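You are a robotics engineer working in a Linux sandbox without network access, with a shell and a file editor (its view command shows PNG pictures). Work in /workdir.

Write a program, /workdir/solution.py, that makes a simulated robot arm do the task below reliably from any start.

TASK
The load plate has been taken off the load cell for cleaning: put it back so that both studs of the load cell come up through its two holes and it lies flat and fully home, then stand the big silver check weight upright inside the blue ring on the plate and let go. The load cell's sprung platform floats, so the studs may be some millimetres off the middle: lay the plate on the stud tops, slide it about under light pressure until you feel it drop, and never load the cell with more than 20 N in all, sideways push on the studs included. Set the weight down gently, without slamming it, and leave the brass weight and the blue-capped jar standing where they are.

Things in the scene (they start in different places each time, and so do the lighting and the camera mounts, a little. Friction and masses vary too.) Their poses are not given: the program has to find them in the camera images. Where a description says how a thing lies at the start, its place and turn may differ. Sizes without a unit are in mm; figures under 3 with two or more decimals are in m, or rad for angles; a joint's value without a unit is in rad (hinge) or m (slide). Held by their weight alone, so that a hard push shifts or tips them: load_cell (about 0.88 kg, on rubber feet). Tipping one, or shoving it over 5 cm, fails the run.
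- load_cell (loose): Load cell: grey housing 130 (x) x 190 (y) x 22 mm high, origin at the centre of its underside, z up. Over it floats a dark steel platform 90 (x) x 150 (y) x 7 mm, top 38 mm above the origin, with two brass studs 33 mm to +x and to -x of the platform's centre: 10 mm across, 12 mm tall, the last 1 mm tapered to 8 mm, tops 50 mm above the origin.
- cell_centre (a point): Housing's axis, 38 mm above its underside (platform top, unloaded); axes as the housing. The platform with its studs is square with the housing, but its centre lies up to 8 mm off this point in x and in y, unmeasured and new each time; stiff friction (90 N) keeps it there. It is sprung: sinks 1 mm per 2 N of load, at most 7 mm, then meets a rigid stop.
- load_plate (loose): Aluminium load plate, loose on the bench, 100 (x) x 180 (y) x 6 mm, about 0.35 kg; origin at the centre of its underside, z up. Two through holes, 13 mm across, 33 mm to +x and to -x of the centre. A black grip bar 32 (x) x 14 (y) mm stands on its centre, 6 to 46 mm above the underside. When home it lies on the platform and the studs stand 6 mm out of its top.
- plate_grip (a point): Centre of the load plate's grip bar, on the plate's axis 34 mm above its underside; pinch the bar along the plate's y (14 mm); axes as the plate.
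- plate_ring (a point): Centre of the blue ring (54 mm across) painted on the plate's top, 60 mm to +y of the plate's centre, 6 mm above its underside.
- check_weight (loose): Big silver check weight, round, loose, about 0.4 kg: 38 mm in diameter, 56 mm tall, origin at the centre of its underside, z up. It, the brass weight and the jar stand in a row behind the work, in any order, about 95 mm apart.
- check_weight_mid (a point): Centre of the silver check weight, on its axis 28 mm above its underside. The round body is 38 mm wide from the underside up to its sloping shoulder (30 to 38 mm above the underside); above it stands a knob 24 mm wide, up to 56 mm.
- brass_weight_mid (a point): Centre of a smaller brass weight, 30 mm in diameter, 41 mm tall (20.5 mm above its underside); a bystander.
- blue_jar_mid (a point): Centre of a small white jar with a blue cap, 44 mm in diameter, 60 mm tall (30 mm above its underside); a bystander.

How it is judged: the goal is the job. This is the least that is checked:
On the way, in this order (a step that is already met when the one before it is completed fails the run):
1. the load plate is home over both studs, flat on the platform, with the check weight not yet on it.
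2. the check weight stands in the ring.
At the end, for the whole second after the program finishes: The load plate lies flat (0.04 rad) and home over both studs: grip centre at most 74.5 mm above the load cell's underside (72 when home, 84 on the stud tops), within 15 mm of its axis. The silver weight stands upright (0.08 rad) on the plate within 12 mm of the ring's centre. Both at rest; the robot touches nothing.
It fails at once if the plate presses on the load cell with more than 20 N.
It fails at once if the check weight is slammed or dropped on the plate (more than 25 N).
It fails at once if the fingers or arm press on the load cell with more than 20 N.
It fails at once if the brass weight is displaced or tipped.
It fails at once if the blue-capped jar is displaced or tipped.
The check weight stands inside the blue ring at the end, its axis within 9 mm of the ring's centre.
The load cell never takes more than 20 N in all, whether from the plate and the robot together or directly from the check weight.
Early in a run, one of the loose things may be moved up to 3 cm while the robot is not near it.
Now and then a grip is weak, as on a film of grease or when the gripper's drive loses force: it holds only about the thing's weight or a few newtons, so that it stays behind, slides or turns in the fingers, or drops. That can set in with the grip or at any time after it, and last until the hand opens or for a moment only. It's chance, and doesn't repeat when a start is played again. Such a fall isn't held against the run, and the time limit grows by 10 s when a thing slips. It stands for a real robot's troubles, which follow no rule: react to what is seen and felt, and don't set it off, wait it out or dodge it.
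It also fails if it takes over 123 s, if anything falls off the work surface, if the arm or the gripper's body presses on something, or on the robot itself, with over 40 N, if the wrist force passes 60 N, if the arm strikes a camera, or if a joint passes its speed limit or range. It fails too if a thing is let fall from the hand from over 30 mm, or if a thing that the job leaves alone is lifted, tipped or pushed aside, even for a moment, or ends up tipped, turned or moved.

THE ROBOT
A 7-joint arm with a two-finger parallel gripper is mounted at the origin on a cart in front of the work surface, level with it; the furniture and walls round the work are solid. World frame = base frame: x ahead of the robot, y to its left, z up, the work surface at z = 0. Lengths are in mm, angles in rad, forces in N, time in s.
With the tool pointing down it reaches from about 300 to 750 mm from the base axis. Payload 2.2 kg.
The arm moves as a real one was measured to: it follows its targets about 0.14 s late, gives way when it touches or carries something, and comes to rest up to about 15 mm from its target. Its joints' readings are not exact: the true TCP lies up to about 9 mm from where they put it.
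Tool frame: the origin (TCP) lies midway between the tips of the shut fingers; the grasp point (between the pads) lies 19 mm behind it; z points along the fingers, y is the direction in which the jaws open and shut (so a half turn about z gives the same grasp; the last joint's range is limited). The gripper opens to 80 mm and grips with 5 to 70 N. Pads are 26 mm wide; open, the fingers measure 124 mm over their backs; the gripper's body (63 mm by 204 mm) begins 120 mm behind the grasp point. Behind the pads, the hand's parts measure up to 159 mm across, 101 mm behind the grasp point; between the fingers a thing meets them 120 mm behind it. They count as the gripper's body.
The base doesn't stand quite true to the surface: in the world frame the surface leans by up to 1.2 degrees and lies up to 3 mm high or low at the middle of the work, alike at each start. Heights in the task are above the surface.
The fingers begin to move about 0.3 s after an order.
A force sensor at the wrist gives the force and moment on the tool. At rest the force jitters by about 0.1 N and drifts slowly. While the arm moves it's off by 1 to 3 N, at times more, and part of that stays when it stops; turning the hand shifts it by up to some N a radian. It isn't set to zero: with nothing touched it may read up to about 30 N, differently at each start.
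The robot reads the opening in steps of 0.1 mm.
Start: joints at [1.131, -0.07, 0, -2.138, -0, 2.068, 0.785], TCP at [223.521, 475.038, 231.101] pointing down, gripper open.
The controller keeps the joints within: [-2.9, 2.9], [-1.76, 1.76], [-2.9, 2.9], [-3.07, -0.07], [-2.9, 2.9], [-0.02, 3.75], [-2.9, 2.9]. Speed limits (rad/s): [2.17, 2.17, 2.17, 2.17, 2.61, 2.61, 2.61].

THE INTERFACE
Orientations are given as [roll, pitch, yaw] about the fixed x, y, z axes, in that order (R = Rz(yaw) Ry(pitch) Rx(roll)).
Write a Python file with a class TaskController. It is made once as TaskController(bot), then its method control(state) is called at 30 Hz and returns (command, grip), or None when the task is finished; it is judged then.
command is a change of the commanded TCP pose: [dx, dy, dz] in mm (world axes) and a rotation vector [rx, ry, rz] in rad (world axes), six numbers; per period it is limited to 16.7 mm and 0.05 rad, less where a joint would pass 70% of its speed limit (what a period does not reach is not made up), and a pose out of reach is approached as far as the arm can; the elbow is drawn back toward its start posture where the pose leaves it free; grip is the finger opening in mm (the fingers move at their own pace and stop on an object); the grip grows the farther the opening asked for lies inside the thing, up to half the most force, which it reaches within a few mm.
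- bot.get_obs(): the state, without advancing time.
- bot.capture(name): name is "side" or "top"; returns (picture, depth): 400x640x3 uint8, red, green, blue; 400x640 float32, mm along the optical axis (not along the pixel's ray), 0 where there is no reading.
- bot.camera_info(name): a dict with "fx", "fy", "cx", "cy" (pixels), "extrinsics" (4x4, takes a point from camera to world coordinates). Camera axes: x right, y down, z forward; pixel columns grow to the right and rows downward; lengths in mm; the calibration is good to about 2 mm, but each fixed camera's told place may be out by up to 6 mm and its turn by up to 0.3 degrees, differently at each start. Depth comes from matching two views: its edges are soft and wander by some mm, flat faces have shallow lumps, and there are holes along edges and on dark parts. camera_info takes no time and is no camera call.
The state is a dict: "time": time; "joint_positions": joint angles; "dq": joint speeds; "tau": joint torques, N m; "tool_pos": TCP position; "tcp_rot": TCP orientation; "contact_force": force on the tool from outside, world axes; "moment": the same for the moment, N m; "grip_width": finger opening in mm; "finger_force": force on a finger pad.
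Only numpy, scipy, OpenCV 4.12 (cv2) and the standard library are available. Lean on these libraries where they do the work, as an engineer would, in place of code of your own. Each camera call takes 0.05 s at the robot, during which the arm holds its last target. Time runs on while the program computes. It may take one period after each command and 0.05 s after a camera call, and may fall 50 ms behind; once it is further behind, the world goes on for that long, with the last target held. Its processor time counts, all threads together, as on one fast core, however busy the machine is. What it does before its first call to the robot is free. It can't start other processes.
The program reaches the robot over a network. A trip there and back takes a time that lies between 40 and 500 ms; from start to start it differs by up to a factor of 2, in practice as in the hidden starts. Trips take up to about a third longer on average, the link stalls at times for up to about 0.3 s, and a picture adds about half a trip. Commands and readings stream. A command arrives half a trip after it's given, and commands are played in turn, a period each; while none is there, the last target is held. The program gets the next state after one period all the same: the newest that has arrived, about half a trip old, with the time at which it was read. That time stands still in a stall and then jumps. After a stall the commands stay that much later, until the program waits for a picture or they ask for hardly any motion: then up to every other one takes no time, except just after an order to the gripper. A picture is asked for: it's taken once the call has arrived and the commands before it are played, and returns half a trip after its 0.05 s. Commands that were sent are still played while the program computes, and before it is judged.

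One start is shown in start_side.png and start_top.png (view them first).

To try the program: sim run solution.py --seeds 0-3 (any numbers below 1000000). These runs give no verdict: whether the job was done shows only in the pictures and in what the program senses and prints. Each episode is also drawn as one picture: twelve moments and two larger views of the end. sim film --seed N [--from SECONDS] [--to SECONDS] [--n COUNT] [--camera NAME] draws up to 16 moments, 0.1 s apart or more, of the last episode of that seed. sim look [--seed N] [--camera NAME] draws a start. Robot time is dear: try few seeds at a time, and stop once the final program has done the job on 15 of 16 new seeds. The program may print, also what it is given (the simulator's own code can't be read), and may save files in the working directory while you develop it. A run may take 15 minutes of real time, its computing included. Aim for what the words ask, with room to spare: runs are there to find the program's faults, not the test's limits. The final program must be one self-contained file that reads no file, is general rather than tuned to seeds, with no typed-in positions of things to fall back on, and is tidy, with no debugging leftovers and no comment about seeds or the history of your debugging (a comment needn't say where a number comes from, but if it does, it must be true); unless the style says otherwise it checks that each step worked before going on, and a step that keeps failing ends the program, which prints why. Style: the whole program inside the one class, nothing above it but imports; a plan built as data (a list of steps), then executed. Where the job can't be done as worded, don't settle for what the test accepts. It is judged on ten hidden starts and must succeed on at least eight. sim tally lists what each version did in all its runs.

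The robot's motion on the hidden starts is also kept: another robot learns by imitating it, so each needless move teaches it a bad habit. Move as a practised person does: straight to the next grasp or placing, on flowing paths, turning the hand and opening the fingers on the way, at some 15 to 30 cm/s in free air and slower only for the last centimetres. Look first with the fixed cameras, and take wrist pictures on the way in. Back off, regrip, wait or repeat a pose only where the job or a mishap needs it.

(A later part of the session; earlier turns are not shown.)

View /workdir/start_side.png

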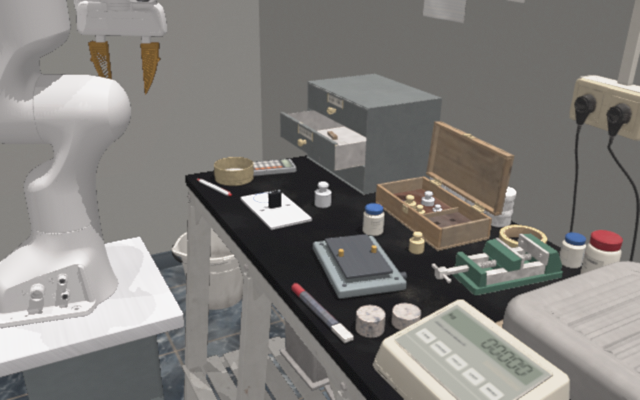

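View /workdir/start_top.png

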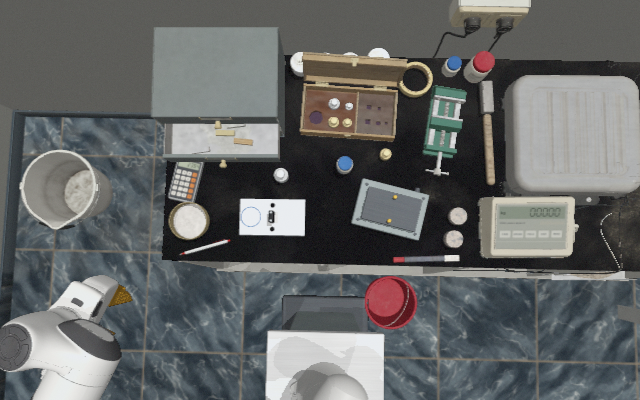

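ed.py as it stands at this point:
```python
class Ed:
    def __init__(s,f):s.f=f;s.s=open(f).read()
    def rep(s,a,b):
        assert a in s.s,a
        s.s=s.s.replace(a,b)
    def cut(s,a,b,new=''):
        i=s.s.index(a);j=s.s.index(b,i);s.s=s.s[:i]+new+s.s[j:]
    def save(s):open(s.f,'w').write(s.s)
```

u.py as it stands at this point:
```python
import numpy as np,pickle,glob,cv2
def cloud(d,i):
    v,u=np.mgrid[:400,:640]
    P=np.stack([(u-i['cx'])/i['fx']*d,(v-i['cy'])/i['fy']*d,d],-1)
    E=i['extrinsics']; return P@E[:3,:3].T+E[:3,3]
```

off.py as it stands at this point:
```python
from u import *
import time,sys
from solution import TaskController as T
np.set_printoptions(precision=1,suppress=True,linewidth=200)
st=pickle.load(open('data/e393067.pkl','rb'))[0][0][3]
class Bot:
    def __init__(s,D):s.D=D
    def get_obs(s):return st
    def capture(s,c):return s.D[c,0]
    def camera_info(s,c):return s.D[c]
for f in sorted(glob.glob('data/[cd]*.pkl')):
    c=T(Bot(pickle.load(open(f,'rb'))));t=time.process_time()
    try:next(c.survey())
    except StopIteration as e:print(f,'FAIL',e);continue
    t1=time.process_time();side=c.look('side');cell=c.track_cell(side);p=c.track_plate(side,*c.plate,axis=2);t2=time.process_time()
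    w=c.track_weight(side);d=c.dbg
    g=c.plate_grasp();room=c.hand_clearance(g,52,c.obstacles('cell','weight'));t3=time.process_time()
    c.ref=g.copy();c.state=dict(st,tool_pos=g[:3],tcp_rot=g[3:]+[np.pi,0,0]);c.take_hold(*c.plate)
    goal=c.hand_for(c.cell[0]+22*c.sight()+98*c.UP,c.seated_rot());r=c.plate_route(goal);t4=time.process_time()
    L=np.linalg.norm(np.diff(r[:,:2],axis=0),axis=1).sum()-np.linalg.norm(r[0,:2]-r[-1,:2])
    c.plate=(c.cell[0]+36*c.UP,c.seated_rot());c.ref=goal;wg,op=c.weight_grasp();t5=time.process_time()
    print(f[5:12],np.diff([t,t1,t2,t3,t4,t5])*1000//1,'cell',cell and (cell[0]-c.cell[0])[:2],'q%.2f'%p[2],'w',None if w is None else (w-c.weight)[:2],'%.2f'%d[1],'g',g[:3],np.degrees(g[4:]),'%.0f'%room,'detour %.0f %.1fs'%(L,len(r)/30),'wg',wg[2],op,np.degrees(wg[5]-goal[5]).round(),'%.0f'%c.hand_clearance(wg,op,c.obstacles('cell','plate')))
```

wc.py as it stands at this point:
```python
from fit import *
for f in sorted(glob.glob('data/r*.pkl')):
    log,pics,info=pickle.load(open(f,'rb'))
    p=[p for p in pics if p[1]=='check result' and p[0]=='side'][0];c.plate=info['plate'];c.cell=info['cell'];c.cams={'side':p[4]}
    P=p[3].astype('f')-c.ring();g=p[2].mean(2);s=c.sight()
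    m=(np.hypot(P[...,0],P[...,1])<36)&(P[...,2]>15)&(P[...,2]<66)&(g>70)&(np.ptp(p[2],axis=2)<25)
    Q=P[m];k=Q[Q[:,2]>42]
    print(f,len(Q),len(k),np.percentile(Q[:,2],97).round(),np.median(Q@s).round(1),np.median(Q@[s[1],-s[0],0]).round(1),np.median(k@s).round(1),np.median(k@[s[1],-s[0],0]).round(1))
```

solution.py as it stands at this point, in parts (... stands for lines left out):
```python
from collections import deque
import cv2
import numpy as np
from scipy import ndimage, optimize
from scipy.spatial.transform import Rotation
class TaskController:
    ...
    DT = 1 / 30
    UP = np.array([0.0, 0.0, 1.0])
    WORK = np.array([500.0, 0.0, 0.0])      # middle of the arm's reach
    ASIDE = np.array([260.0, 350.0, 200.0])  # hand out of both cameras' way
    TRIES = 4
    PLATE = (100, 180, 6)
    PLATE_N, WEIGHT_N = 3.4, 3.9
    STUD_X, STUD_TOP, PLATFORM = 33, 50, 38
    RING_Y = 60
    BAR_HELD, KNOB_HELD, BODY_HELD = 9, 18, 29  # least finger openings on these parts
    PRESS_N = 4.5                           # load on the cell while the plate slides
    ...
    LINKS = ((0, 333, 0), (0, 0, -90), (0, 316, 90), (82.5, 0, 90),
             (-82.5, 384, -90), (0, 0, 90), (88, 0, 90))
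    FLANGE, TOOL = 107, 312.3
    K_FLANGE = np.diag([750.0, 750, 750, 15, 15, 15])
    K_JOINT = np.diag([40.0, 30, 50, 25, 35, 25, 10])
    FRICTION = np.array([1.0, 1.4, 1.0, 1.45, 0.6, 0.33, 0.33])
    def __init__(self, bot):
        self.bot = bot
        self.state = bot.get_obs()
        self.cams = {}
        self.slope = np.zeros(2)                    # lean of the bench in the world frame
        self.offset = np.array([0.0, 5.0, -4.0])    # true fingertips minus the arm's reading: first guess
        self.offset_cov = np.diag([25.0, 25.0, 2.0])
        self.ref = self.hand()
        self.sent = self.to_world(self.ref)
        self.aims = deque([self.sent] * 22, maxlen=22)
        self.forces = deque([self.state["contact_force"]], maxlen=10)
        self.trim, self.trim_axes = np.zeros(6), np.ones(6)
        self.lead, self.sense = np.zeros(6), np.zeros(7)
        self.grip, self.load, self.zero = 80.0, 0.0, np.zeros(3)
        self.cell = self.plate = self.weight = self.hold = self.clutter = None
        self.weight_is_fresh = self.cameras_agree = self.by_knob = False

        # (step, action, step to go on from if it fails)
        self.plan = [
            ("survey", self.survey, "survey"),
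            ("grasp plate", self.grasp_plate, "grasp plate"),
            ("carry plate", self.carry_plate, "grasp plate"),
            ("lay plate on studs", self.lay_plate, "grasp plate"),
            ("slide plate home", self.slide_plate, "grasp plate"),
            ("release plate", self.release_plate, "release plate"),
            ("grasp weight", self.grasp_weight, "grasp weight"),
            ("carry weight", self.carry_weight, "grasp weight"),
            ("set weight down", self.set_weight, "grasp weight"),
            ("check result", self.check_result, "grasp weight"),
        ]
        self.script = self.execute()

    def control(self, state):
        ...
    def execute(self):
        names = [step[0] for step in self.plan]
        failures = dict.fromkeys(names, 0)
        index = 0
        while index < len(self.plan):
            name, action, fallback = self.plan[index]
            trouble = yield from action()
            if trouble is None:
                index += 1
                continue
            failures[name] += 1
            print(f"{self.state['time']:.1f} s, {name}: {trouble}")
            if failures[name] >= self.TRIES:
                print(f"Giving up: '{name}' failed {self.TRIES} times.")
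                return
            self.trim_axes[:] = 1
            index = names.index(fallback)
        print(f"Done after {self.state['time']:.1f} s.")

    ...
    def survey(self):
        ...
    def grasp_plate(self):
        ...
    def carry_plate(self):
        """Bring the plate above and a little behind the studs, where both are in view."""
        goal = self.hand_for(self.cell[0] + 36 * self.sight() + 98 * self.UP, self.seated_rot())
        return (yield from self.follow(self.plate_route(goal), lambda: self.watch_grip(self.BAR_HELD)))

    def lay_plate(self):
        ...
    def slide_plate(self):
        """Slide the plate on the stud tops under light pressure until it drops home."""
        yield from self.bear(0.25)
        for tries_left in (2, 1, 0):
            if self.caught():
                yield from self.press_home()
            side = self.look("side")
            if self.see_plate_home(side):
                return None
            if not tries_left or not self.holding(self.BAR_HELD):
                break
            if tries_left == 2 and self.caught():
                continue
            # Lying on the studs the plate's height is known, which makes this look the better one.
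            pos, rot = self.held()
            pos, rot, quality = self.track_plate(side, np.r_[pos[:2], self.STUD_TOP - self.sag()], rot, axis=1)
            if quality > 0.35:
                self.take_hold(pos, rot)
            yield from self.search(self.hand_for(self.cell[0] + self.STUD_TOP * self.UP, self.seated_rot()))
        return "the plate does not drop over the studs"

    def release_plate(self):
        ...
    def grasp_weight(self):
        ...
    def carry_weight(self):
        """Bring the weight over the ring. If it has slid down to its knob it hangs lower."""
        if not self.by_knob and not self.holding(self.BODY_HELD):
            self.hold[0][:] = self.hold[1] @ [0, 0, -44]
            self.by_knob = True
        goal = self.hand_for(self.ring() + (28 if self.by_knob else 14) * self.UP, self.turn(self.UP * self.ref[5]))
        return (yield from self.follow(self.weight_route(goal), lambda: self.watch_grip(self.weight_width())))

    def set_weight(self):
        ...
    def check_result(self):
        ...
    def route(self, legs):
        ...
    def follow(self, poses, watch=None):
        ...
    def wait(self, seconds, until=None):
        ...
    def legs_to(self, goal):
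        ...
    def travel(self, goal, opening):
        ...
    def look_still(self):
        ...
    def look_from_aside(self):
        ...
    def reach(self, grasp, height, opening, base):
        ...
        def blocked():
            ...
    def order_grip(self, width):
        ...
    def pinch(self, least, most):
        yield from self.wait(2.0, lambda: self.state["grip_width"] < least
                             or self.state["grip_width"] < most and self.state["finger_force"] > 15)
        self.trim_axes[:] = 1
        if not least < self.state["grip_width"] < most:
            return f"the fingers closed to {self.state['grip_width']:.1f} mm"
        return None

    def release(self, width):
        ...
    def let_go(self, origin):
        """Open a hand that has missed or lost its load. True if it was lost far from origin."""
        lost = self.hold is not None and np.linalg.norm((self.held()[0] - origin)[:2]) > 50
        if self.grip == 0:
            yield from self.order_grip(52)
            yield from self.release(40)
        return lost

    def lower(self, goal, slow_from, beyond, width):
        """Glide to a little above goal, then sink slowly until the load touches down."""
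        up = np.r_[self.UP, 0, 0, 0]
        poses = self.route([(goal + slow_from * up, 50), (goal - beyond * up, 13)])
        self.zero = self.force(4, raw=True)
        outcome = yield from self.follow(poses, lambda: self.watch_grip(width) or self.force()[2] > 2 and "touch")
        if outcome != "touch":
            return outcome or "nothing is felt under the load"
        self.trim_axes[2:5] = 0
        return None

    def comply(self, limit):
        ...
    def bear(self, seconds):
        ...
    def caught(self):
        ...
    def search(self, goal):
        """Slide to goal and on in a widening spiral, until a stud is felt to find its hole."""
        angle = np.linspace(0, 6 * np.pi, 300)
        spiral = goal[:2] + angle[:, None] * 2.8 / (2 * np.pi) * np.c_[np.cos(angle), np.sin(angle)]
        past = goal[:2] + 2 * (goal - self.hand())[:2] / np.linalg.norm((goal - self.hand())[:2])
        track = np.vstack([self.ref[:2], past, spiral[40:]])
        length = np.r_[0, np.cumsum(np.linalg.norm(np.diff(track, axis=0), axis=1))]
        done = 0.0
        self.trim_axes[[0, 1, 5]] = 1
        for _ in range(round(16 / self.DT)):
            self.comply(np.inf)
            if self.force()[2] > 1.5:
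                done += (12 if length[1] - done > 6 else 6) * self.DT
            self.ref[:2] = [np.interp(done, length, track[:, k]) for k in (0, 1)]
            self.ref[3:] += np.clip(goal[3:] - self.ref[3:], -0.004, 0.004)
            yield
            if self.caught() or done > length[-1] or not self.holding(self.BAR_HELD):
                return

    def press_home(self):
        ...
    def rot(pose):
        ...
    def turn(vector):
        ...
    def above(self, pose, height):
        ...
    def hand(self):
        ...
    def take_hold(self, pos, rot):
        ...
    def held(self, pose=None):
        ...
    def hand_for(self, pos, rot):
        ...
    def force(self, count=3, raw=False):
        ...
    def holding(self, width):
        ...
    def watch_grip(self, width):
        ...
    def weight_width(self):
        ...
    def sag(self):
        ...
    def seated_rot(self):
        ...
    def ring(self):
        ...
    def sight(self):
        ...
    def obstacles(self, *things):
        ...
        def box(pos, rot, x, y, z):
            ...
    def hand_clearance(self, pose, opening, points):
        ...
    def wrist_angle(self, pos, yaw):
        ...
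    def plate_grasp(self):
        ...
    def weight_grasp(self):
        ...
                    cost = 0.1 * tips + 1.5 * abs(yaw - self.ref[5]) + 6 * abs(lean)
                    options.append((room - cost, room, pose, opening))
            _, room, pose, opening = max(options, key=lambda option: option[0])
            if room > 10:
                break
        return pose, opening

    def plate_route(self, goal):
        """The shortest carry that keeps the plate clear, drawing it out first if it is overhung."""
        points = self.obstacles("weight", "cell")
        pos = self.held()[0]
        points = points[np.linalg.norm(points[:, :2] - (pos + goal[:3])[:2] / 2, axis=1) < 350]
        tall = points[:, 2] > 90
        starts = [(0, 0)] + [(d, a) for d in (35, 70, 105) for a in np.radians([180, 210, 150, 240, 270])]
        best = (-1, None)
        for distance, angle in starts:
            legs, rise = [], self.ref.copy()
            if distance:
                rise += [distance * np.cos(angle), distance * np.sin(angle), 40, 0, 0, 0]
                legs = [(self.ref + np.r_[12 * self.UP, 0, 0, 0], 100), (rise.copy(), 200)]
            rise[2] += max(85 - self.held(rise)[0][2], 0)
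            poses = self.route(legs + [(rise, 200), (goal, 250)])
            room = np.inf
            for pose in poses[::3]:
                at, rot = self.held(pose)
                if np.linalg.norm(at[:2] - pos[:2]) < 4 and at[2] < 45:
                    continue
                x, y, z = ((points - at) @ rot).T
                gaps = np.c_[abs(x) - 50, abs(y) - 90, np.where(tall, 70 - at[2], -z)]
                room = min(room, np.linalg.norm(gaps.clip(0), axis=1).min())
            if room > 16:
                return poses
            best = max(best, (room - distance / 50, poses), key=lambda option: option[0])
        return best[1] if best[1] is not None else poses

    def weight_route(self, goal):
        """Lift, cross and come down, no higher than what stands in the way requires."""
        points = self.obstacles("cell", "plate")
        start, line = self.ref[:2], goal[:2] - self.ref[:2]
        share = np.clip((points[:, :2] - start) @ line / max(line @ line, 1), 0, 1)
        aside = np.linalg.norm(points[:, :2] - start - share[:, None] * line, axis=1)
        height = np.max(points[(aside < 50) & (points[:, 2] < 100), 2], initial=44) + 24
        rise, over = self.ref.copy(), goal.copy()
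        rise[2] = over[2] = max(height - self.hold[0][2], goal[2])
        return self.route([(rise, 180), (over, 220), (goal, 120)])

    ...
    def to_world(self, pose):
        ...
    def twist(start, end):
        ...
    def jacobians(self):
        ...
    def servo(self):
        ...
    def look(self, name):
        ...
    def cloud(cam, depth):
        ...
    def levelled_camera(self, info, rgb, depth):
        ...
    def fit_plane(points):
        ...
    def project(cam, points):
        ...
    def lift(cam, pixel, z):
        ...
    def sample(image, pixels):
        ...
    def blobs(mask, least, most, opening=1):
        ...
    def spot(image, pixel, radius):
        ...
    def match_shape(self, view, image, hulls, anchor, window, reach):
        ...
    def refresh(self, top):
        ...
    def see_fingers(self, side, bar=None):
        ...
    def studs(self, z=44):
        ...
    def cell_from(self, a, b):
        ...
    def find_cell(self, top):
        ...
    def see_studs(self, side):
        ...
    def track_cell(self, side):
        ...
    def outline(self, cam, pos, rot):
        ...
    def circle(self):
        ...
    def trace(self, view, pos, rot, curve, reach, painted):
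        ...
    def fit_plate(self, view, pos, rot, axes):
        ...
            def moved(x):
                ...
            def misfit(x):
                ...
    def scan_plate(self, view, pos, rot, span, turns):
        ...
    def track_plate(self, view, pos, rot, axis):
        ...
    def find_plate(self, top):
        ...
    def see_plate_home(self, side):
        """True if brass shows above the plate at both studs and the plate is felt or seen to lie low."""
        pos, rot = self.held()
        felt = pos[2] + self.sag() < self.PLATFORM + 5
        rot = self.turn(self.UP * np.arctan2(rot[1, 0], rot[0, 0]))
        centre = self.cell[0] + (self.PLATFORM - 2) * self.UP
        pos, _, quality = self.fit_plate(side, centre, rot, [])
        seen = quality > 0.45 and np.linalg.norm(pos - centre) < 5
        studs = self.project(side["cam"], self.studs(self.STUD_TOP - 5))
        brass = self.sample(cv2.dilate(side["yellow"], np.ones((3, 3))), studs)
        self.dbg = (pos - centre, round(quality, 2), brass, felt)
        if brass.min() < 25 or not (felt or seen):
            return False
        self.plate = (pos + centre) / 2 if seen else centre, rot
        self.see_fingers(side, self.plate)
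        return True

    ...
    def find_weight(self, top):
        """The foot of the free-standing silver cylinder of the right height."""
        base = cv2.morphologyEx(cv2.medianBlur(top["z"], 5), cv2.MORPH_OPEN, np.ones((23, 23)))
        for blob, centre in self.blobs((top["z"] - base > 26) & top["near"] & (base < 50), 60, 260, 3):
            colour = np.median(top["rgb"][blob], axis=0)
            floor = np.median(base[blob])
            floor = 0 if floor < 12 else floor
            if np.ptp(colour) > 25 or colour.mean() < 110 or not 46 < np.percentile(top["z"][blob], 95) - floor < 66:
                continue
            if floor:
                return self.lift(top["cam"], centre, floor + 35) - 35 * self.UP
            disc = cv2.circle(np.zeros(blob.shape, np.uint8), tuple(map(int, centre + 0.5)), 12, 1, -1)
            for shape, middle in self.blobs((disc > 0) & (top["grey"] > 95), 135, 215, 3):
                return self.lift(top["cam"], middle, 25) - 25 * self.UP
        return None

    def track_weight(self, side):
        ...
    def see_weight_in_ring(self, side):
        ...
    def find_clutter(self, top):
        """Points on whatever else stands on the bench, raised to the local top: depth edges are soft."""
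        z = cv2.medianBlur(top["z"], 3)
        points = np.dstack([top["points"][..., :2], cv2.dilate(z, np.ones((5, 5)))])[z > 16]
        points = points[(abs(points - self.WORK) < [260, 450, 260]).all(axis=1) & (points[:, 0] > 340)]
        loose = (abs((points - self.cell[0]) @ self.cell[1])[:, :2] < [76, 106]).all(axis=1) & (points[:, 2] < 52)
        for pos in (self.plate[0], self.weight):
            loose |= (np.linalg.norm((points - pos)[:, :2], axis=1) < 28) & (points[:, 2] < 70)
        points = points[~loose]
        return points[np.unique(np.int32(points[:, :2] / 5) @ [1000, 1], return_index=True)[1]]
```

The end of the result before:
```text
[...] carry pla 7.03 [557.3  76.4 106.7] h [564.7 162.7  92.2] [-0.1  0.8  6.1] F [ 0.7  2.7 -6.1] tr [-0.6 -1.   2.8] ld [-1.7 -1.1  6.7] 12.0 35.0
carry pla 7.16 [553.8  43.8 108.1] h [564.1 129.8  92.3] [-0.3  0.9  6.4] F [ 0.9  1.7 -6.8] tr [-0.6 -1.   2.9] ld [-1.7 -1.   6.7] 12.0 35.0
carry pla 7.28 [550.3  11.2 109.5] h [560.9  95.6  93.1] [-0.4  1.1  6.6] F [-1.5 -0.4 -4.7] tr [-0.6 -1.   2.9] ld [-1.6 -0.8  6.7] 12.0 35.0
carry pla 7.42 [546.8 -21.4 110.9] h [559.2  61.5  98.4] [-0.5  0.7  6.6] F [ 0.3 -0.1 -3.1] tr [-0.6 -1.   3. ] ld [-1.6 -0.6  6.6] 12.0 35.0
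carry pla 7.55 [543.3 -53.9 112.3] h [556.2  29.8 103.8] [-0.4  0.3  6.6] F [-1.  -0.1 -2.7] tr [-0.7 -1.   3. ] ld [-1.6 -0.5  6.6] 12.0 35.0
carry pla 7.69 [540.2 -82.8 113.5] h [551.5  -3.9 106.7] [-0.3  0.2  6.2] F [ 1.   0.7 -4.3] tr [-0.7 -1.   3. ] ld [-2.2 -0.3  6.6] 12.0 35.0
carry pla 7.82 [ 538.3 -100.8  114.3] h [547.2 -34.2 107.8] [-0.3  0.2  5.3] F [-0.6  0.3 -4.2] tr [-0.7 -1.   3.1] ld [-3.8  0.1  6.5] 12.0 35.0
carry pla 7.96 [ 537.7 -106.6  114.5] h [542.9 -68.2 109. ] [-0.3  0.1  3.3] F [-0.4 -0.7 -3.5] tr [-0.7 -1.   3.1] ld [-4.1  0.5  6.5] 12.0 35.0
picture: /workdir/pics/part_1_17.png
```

```bash
cd /workdir; python3 - <<'E'
from ed import Ed
e=Ed('solution.py')
e.cut('    def plate_route(','    def weight_route','''    def plate_route(self, goal):
        """The shortest carry that keeps the plate clear, drawing it out first if it is overhung."""
        points = self.obstacles("weight", "cell")
        pos, rot = self.held()
        tall = points[:, 2] > 90
        under = (abs((points - pos) @ rot)[:, :2] < [56, 96]).all(axis=1) & ~tall
        keep = ~under & (np.linalg.norm(points[:, :2] - (pos + goal[:3])[:2] / 2, axis=1) < 350)
        points, tall = points[keep], tall[keep]
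        options = []
        for distance, angle in [(0, 0)] + [(d, a) for d in (35, 65, 100) for a in np.radians([210, 180, 240, 150])]:
            legs, rise = [], self.ref.copy()
            if distance:
                rise[:3] += [distance * np.cos(angle), distance * np.sin(angle), 30]
                legs = [(self.ref + np.r_[12 * self.UP, 0, 0, 0], 100), (rise.copy(), 200)]
            rise[2] += max(85 - self.held(rise)[0][2], 0)
            poses = self.route(legs + [(rise, 200), (goal, 250)])
            cramped = 0.0
            for pose in poses[::3]:
                at, turned = self.held(pose)
                x, y, z = ((points - at) @ turned).T
                # Tall things may overhang the bench but leave the lowest 65 mm free.
                gaps = np.c_[abs(x) - 50, abs(y) - 90, np.where(tall, 65 - at[2], -z)]
                wanted = np.clip(np.linalg.norm(at - pos), 0, 18)
                cramped += max(wanted - np.linalg.norm(gaps.clip(0), axis=1).min(), 0)
            if cramped < 1:
                return poses
            options.append((cramped + distance / 30, poses))
        return min(options, key=lambda option: option[0])[1]

''')
e.rep('''        points = np.dstack([top["points"][..., :2], cv2.dilate(z, np.ones((5, 5)))])[z > 16]
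''','''        tops = cv2.dilate(z, np.ones((5, 5)))
        smear = (tops < 90) & (cv2.dilate(z, np.ones((9, 9))) > 90)
        points = np.dstack([top["points"][..., :2], tops])[(z > 16) & ~smear]
''')
e.rep('return (yield from self.follow(self.plate_route(goal), lambda: self.watch_grip(self.BAR_HELD)))','return (yield from self.carry(self.plate_route(goal), self.BAR_HELD))')
e.rep('return (yield from self.follow(self.weight_route(goal), lambda: self.watch_grip(self.weight_width())))','return (yield from self.carry(self.weight_route(goal), self.weight_width()))')
e.rep('    def lower(','''    def carry(self, poses, width):
        """Follow a route with a load. If the grip fades while lifting, put it back and grip afresh."""
        start, picked, self.just_picked = self.ref.copy(), self.just_picked, False

        def watch():
            lifting = picked and np.linalg.norm((self.ref - start)[:2]) < 6
            return self.watch_grip(width) or (lifting and self.state["finger_force"] < 25 and "the grip is weak")

        trouble = yield from self.follow(poses, watch)
        if trouble and self.holding(width):
            back = self.route([(start, 60 if start[2] < 40 else 18)])
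            if not (yield from self.follow(back, lambda: self.watch_grip(width))):
                wide = self.state["grip_width"] + 6
                yield from self.order_grip(wide + 6)
                yield from self.wait(1.5, lambda: self.state["grip_width"] > wide)
                yield from self.order_grip(0)
                yield from self.pinch(width, wide)
        if trouble and not self.holding(width):
            yield from self.wait(0.25)
        return trouble

    def lower(''')
e.rep('''        self.trim_axes[:] = 1
        if not least <''','''        self.trim_axes[:], self.just_picked = 1, True
        if not least <''')
e.rep('self.by_knob = False\n\n','self.by_knob = self.just_picked = False\n\n')
e.rep('TRIES = 4','TRIES = 5')
e.cut('        angle = np.linspace(0, 6 * np.pi','        length = np.r_','''        angle = np.linspace(0, 6 * np.pi, 300)[50:]
        # The side camera is least sure along its line of sight, so the spiral is longer that way.
        along = self.sight()[:2] * (1 if (goal - self.hand())[:3] @ self.sight() > 0 else -1)
        turns = angle[:, None] / (2 * np.pi) * np.c_[np.cos(angle), np.sin(angle)]
        spiral = goal[:2] + (turns + 0.35 * turns / np.linalg.norm(turns, axis=1, keepdims=True)) @ [
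            4 * along, 2.4 * along[::-1] * [-1, 1]]
        track = np.vstack([self.ref[:2], goal[:2], goal[:2] + 3.5 * along, spiral])
''')
e.rep('self.bear(0.25)','self.bear(0.35)')
e.rep('''        felt = pos[2] + self.sag() < self.PLATFORM + 5''','''        felt = pos[2] + self.sag() < self.PLATFORM + 4 and self.force()[2] > 2.5''')
e.rep('middle, 25) - 25 * self.UP','middle, 19) - 19 * self.UP')
e.save()
e=Ed('off.py')
e.cut("    t1=time.process_time()","    g=c.plate_grasp()","    t1=time.process_time();side=c.look('side');c.track_cell(side);p=c.track_plate(side,*c.plate,axis=2);c.plate=p[:2];t2=time.process_time();cell=c.cell\n    w=c.track_weight(side);d=c.dbg\n")
e.rep("c.ref=g.copy();","c.ref=g.copy();c.offset*=0;c.slope=c.slope*0;")
e.rep("    L=np","    xs=max(max((c.held(q)[0]+c.held(q)[1]@[a,b,0])[0] if (c.held(q)[0]+c.held(q)[1]@[a,b,0])[1]>130 else 0 for a in(-50,50) for b in np.linspace(-90,90,30)) for q in r[::2] if c.held(q)[0][2]>60)\n    L=np")
e.rep("'cell',cell and (cell[0]-c.cell[0])[:2],","'xmax %.0f'%xs,")
e.rep("wg[2],op","wg[2].round(),op")
e.rep("22*c.sight","36*c.sight")
e.save()
E
OMP_NUM_THREADS=1 python3 off.py; python3 - <<'E'
from u import *
for f in sorted(glob.glob('data/r*.pkl')):
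    log=pickle.load(open(f,'rb'))[0];print(round(min(l[4]['finger_force'] for l in log if l[0].startswith('carry') ),1),end=' ')
E
```

```text
17.1 35.0 33.4 33.1 31.8 31.7 33.3 34.9 28.4 33.9 16.2 34.9 28.8 16.8 0.6 19.9 16.0 35.0 
Traceback (most recent call last):
  File "/workdir/off.py", line 15, in <module>
    t1=time.process_time();side=c.look('side');c.track_cell(side);p=c.track_plate(side,*c.plate,axis=2);c.plate=p[:2];t2=time.process_time();cell=c.cell
                                               ~~~~~~~~~~~~^^^^^^
  File "/workdir/solution.py", line 830, in track_cell
    self.weight, self.clutter = self.weight + shift, self.clutter + shift
                                                     ~~~~~~~~~~~~~^~~~~~~
TypeError: unsupported operand type(s) for +: 'NoneType' and 'float'
```

```bash
cd /workdir; python3 - <<'E'
from ed import Ed
e=Ed('solution.py')
e.rep('''self.state["finger_force"] > 15)
''','''self.state["finger_force"] > 2)
        yield from self.wait(0.4, lambda: self.state["finger_force"] > 32)
''')
e.save()
e=Ed('off.py');e.rep("try:next(c.survey())","try:list(c.survey())");e.save()
from u import *
for f in sorted(glob.glob('data/r*.pkl')):
    log=pickle.load(open(f,'rb'))[0];x=[(round(l[4]['time'],2),l[0],round(l[4]['finger_force'])) for l in log if l[0].split()[0] in('carry','lay','slide','set') and l[3]==0 and l[4]['finger_force']<30]
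    print(f,x[:4],len(x))
E
OMP_NUM_THREADS=1 python3 off.py; wc solution.py
```

```text
data/r375018.pkl [(5.47, 'carry plate', 17)] 1
data/r377920.pkl [] 0
data/r378101.pkl [] 0
data/r380424.pkl [] 0
data/r380481.pkl [] 0
data/r381596.pkl [] 0
data/r384192.pkl [] 0
data/r385050.pkl [] 0
data/r388255.pkl [(6.09, 'carry plate', 28)] 1
data/r390128.pkl [] 0
data/r393067.pkl [(6.17, 'carry plate', 17), (20.9, 'carry weight', 16)] 2
data/r401363.pkl [] 0
data/r404054.pkl [(21.8, 'carry weight', 29)] 1
data/r404247.pkl [(6.41, 'carry plate', 17)] 1
data/r404377.pkl [(26.79, 'carry weight', 26), (26.82, 'carry weight', 15), (26.86, 'carry weight', 13), (26.88, 'carry weight', 12)] 57
data/r405397.pkl [(25.2, 'carry weight', 20)] 1
data/r405413.pkl [(5.97, 'carry plate', 16)] 1
data/r406268.pkl [] 0
c0_871. [322.  99.  41.  18. 189.] xmax 552 q0.94 w [ 0. -0.] 0.84 g [521.  145.1  17. ] [  0.  114.2] 14 detour 22 2.9s wg 10.0 54 -60.0 12
c1_869. [193.  81.  25.  20. 124.] xmax 551 q0.85 w [-0.  0.] 0.91 g [454.1 193.   17. ] [0.  6.1] 72 detour 62 2.7s wg 10.0 62 0.0 44
c2_867. [194.  73.  27.  66. 134.] xmax 574 q0.85 w [-0.2  1.6] 0.70 g [574.2 142.6  17.1] [-5.7 29.7] 16 detour 139 3.0s wg 10.0 54 50.0 13
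c3_870. [207.  69.  33.   7. 144.] xmax 532 q1.00 w [-1.8 -1.7] 0.96 g [469.3 120.   17. ] [ 0.  -4.2] 100 detour 0 2.2s wg 10.0 62 -20.0 19
c4_912. [146.  66.  29.   5. 128.] xmax 515 q0.94 w [-2.2 -0.3] 0.95 g [430.6 106.4  17. ] [0.  8.3] 95 detour 0 2.2s wg 16.0 54 30.0 13
c5_909. [244.  67.  28.   5. 113.] xmax 541 q0.96 w None 0.67 g [448.6 120.8  17. ] [0.  3.9] 102 detour -0 2.2s wg 10.0 62 30.0 15
d375018 [106.  53.  24.  12. 126.] xmax 569 q0.90 w [-0.2 -1.3] 0.88 g [494.2 204.4  17. ] [ 0.  56.2] 18 detour 22 2.9s wg 10.0 62 0.0 15
d375678 [146.  54.  23.  69. 137.] xmax 562 q0.87 w [-1.4 -2.2] 0.93 g [492.3 250.   17. ] [ 0.  10.5] 59 detour 8 3.2s wg 10.0 62 -20.0 16
d377920 [185.  92.  39.  57. 200.] xmax 574 q0.89 w [-1.6 -0.4] 0.92 g [569.7 195.4  17.1] [-5.7 17.7] 15 detour 33 3.0s wg 10.0 62 -20.0 13
d378101 [161.  75.  30.   6. 116.] xmax 490 q0.94 w [-1.1 -0.7] 0.90 g [443.1 113.9  17. ] [ 0.  23.3] 108 detour 0 2.2s wg 10.0 62 0.0 44
d379409 [205.  53.  22.   3. 128.] xmax 563 q0.96 w [-2.4 -2.6] 0.84 g [494.7 135.2  17. ] [ 0.  39.2] 57 detour 0 2.1s wg 10.0 62 0.0 30
d380424 [147.  71.  30.   6. 127.] xmax 580 q0.94 w [-1.1 -0.6] 0.85 g [525.2 149.2  17. ] [ 0.  12.2] 45 detour 0 2.3s wg 10.0 62 -30.0 19
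d381596 [151.  71.  27.  15. 181.] xmax 560 q0.97 w [-2.1 -0.2] 0.72 g [513.  152.6  17. ] [ 0.  47.1] 26 detour 17 2.8s wg 10.0 62 0.0 22
d383045 [198.  77.  29.  13. 177.] xmax 584 q0.97 w [-1.8 -0.6] 0.87 g [503.2 184.1  23. ] [ 0.  88.9] 17 detour 23 3.1s wg 10.0 62 0.0 23
d384192 [183.  70.  33.   7. 198.] xmax 565 q0.86 w [1.4 3.3] 0.87 g [474.  194.4  17. ] [ 0.  33.2] 60 detour 0 2.6s wg 10.0 62 0.0 15
d385050 [119.  52.  22.   4. 129.] xmax 516 q0.94 w [0. 0.] 0.75 g [406.5 173.2  17. ] [0.  6.4] 133 detour 0 2.4s wg 10.0 62 -70.0 15
d385508 [146.  51.  22.   9. 106.] xmax 544 q0.90 w [-1.2 -0.8] 0.87 g [499.  129.8  17. ] [ 0.  64.1] 36 detour 23 3.0s wg 10.0 62 0.0 18
d385939 [123.  59.  30.  97. 153.] xmax 534 q0.92 w [ 0.3 -1.6] 0.73 g [503.2 242.   17. ] [ 0.  -9.2] 52 detour 8 3.0s wg 10.0 62 0.0 34
d387369 [195.  70.  31.   7. 179.] xmax 525 q0.98 w [-4.9 -2.3] 0.73 g [447.3 131.8  17. ] [ 0.  49.5] 72 detour 0 2.4s wg 10.0 62 -80.0 13
d388255 [138.  50.  21.   9. 105.] xmax 579 q0.93 w [-0.9 -2.3] 0.88 g [567.6 108.3  17. ] [ 0.  73.2] 23 detour 11 3.0s wg 10.0 62 0.0 25
d392395 [117.  52.  22.   3.  91.] xmax 521 q0.93 w [-2.1 -3.2] 0.92 g [485.8  77.7  17. ] [ 0. 19.] 70 detour 0 2.2s wg 10.0 62 0.0 31
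d393067 [107.  52.  22.   4. 105.] xmax 527 q0.98 w [-1.2 -0.8] 0.92 g [441.7 162.6  17. ] [ 0.  -6.6] 112 detour -0 2.3s wg 10.0 62 -30.0 20
d401363 [154.  54.  23.  60. 114.] xmax 573 q0.91 w [-1.   0.5] 0.89 g [571.1 194.5  17.3] [-11.5  16.2] 16 detour 59 2.8s wg 10.0 62 0.0 39
d402736 [101.  59.  27.   6. 121.] xmax 532 q0.98 w [-1.4  0.9] 0.93 g [445.6 145.2  17. ] [ 0.  45.1] 78 detour 0 2.5s wg 10.0 62 0.0 27
d403011 [158.  55.  24.   5. 117.] xmax 572 q0.96 w [-0.5  0.3] 0.86 g [466.6 203.9  17. ] [  0.  131.1] 38 detour 0 2.4s wg 10.0 54 -40.0 12
d403832 [122.  55.  22.   4. 117.] xmax 589 q0.94 w [-1.3 -1.8] 0.89 g [480.9 184.2  17. ] [ 0.  99.4] 20 detour 0 2.4s wg 10.0 62 -10.0 17
d404377 [ 98.  59.  23.   5. 102.] xmax 0 q0.96 w [1.5 3.2] 0.79 g [486.2  71.2  17. ] [ 0.  90.1] 38 detour 0 2.6s wg 10.0 54 -10.0 11
d405397 [117.  50.  23.  11.  92.] xmax 554 q0.80 w [-1.8 -2.6] 0.80 g [528.5 157.9  17. ] [ 0.  -7.2] 30 detour 31 2.6s wg 10.0 62 0.0 21
d406405 [108.  58.  21.   3. 107.] xmax 588 q0.98 w [-4.7 -2.9] 0.88 g [485.4 168.7  17. ] [ 0.  61.4] 20 detour -0 2.3s wg 10.0 62 0.0 29
d410525 [93. 58. 23.  5. 95.] xmax 570 q0.98 w [0.4 2.6] 0.77 g [481.4  94.3  17. ] [  0.  -30.1] 47 detour 0 2.2s wg 10.0 62 0.0 17
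 1028  6057 51933 solution.py
```

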